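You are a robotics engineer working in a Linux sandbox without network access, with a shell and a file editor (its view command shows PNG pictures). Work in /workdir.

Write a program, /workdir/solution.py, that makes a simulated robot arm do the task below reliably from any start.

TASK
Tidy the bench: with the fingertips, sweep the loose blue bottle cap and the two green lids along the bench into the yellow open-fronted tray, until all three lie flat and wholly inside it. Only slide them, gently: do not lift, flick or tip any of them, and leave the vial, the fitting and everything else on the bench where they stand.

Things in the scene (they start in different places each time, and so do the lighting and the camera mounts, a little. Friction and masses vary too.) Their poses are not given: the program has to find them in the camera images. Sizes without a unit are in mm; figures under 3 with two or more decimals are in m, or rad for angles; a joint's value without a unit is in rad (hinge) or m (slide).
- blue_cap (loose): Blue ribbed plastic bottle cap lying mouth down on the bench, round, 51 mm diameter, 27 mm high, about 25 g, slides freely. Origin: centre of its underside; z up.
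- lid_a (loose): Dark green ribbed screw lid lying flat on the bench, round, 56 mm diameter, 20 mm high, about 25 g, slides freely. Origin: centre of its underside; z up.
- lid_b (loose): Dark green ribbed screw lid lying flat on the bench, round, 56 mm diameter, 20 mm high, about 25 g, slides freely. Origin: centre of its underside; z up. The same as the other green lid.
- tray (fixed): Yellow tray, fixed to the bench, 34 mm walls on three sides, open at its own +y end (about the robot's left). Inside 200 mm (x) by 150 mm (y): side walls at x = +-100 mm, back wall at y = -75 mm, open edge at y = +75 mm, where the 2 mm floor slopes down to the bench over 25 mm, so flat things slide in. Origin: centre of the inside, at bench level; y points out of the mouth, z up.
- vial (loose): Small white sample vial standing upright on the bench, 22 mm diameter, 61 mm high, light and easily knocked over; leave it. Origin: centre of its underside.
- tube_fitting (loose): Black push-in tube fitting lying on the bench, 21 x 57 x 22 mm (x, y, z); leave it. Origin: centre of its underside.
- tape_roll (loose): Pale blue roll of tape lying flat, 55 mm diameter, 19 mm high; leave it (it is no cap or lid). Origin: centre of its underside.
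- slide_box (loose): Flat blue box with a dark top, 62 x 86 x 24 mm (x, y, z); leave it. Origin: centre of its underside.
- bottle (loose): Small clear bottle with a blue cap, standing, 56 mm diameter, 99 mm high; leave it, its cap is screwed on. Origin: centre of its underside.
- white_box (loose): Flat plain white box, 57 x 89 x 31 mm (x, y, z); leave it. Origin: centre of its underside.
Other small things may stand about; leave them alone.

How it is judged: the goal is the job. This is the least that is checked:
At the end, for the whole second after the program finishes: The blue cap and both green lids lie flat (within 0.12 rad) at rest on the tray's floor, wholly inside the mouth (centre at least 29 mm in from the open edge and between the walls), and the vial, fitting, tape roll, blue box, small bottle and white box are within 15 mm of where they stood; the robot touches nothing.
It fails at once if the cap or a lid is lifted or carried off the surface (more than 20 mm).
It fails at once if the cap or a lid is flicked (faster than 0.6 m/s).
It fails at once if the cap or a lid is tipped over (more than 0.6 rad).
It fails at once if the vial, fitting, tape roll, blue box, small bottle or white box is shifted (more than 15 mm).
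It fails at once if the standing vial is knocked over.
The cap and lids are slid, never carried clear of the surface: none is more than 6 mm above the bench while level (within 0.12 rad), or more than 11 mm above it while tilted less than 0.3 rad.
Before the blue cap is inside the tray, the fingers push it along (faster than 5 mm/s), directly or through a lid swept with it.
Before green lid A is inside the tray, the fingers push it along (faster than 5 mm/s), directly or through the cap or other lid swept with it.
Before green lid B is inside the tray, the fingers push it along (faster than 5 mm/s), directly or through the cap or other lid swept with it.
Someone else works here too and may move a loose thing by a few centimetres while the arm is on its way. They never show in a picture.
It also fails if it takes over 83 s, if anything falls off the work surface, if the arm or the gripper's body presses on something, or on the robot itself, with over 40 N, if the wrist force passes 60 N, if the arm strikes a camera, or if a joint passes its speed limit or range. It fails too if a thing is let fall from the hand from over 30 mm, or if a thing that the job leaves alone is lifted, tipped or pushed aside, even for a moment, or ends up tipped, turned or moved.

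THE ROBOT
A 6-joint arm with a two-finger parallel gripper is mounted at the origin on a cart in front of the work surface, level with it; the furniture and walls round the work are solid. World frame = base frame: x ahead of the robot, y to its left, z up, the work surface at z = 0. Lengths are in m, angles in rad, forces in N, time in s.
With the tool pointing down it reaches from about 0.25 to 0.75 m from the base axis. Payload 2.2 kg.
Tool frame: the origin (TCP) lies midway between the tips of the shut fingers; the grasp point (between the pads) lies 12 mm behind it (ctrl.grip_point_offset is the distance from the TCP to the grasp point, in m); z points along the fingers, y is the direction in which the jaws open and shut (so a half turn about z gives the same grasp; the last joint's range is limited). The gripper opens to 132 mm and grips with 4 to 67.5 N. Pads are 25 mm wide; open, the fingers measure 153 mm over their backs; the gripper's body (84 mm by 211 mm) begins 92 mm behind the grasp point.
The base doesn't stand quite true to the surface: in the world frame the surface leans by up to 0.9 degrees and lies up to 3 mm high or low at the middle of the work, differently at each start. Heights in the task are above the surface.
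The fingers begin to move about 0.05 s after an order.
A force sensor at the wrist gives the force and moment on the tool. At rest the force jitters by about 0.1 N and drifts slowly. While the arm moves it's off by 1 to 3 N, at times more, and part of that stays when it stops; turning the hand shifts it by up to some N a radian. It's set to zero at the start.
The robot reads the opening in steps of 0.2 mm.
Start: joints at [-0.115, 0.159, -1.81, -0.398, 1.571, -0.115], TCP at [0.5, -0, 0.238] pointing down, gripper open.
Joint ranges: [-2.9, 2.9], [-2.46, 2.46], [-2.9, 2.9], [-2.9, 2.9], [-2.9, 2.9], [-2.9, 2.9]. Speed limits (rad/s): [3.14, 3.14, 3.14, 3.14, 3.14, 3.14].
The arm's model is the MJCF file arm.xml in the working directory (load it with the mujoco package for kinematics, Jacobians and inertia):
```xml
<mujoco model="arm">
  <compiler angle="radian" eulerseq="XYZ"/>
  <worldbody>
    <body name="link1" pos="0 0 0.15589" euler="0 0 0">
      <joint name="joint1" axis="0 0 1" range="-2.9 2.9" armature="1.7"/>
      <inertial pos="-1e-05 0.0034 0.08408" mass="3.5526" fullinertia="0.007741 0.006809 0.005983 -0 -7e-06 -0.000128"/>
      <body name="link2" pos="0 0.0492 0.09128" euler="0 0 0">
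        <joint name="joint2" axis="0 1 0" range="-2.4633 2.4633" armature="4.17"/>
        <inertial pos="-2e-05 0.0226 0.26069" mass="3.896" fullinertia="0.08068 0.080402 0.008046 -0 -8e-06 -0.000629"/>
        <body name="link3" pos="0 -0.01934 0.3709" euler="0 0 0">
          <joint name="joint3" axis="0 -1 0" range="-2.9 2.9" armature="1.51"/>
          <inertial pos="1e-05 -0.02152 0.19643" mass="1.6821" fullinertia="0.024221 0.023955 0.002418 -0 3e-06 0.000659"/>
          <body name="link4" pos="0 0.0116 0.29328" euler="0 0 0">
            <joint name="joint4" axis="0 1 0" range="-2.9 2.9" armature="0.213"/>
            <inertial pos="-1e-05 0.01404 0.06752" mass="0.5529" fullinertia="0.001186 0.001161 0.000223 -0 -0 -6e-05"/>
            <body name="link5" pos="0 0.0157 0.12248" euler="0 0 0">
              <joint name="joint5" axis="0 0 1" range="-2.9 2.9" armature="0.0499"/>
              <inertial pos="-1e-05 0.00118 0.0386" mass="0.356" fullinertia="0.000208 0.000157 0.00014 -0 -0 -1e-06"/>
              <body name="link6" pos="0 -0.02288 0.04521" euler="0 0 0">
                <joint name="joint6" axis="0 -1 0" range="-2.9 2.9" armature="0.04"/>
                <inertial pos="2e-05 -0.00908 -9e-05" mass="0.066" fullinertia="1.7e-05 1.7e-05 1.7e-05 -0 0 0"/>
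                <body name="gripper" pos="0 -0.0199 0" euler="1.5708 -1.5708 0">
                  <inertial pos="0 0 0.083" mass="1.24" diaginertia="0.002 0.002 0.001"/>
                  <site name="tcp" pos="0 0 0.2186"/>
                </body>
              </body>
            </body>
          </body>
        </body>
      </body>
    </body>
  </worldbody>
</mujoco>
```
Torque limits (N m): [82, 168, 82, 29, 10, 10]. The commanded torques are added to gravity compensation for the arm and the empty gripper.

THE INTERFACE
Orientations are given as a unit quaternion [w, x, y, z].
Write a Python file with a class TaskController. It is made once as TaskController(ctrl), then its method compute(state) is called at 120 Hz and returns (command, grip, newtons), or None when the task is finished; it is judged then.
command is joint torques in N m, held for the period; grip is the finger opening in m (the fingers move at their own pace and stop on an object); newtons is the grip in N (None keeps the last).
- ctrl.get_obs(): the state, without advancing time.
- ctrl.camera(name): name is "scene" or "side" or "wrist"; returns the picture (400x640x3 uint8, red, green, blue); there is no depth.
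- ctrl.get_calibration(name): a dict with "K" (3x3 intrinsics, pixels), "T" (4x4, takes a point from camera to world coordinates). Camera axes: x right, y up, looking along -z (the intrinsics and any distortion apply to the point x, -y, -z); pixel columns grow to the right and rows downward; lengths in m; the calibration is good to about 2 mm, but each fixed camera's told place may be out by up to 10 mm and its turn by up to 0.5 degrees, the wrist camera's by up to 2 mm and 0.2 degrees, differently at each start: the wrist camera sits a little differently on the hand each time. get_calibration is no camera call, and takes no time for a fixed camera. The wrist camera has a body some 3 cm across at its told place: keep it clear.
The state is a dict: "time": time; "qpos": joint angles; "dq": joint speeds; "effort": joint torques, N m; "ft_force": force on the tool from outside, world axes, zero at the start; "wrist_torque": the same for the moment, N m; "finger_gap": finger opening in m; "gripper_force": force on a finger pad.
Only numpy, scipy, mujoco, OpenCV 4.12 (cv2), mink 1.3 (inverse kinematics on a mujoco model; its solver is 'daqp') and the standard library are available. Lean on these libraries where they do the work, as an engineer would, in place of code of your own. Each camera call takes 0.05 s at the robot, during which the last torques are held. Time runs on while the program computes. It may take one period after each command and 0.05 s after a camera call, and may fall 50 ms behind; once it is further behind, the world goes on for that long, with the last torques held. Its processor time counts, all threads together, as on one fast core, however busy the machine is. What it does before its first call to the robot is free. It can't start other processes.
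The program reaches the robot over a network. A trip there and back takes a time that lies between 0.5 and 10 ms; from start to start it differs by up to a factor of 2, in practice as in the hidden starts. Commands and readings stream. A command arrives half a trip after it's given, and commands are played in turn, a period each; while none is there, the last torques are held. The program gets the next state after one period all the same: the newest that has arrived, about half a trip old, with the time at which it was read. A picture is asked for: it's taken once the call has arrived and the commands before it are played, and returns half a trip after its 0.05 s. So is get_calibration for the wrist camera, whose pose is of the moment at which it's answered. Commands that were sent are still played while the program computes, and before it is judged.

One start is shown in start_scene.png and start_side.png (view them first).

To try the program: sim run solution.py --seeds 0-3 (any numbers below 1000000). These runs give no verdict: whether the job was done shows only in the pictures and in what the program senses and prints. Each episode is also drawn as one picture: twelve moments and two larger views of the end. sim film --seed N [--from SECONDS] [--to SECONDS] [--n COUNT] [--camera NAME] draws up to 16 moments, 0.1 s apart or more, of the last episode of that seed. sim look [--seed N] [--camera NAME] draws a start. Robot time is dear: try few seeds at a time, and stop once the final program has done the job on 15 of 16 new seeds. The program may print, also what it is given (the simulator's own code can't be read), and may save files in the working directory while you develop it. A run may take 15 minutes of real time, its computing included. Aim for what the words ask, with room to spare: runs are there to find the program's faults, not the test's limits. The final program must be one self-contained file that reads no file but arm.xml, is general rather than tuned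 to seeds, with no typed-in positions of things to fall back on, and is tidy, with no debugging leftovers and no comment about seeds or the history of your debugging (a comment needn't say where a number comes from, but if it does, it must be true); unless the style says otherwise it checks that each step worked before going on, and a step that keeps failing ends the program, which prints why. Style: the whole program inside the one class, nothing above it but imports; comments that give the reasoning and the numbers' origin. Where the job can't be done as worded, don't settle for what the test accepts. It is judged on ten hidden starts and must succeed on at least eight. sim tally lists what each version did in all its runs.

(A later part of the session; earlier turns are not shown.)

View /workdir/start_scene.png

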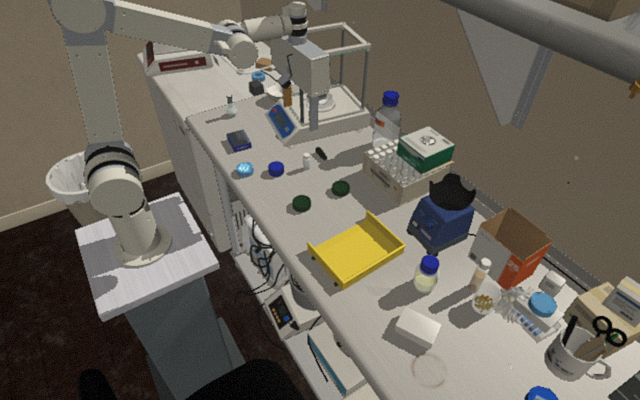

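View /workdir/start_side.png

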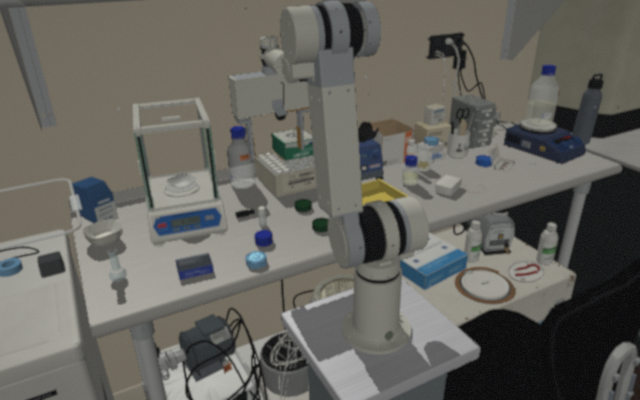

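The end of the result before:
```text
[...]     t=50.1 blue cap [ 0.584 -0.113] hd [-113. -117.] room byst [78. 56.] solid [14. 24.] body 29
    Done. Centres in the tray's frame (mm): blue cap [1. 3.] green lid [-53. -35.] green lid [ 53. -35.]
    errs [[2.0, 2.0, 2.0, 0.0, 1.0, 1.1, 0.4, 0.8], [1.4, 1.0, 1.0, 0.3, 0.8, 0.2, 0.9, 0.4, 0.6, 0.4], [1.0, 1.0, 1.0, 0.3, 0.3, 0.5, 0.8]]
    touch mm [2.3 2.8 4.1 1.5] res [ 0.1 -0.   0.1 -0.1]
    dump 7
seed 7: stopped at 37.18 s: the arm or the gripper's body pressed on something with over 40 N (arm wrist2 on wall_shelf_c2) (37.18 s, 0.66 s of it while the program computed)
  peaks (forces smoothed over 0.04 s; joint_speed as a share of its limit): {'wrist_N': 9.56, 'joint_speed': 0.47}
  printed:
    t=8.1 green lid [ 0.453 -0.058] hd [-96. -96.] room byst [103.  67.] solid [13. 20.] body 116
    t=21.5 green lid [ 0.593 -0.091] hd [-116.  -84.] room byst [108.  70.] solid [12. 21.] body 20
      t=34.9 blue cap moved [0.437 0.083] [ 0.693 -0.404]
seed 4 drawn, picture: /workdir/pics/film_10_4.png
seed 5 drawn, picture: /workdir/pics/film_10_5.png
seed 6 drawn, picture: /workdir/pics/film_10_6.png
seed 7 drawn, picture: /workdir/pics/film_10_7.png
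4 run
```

```bash
cd /workdir; sim film --seed 7 --from 34 --to 37.2 --n 8 --camera side; for k in 5 6 7; do python sh.py $k; cp m.png m$k.png; done; python -c "
import cv2,numpy as np
cv2.imwrite('w.png',np.hstack([cv2.imread(f'map{k}.png')[:,100:] for k in (5,6,7)]))"; ls -t pics | head -1
```

View /workdir/w.png

View /workdir/m7.png

View /workdir/pics/film_10_7.png

View /workdir/m5.png

```text
picture: /workdir/pics/part_0_7.png
part_0_7.png
```

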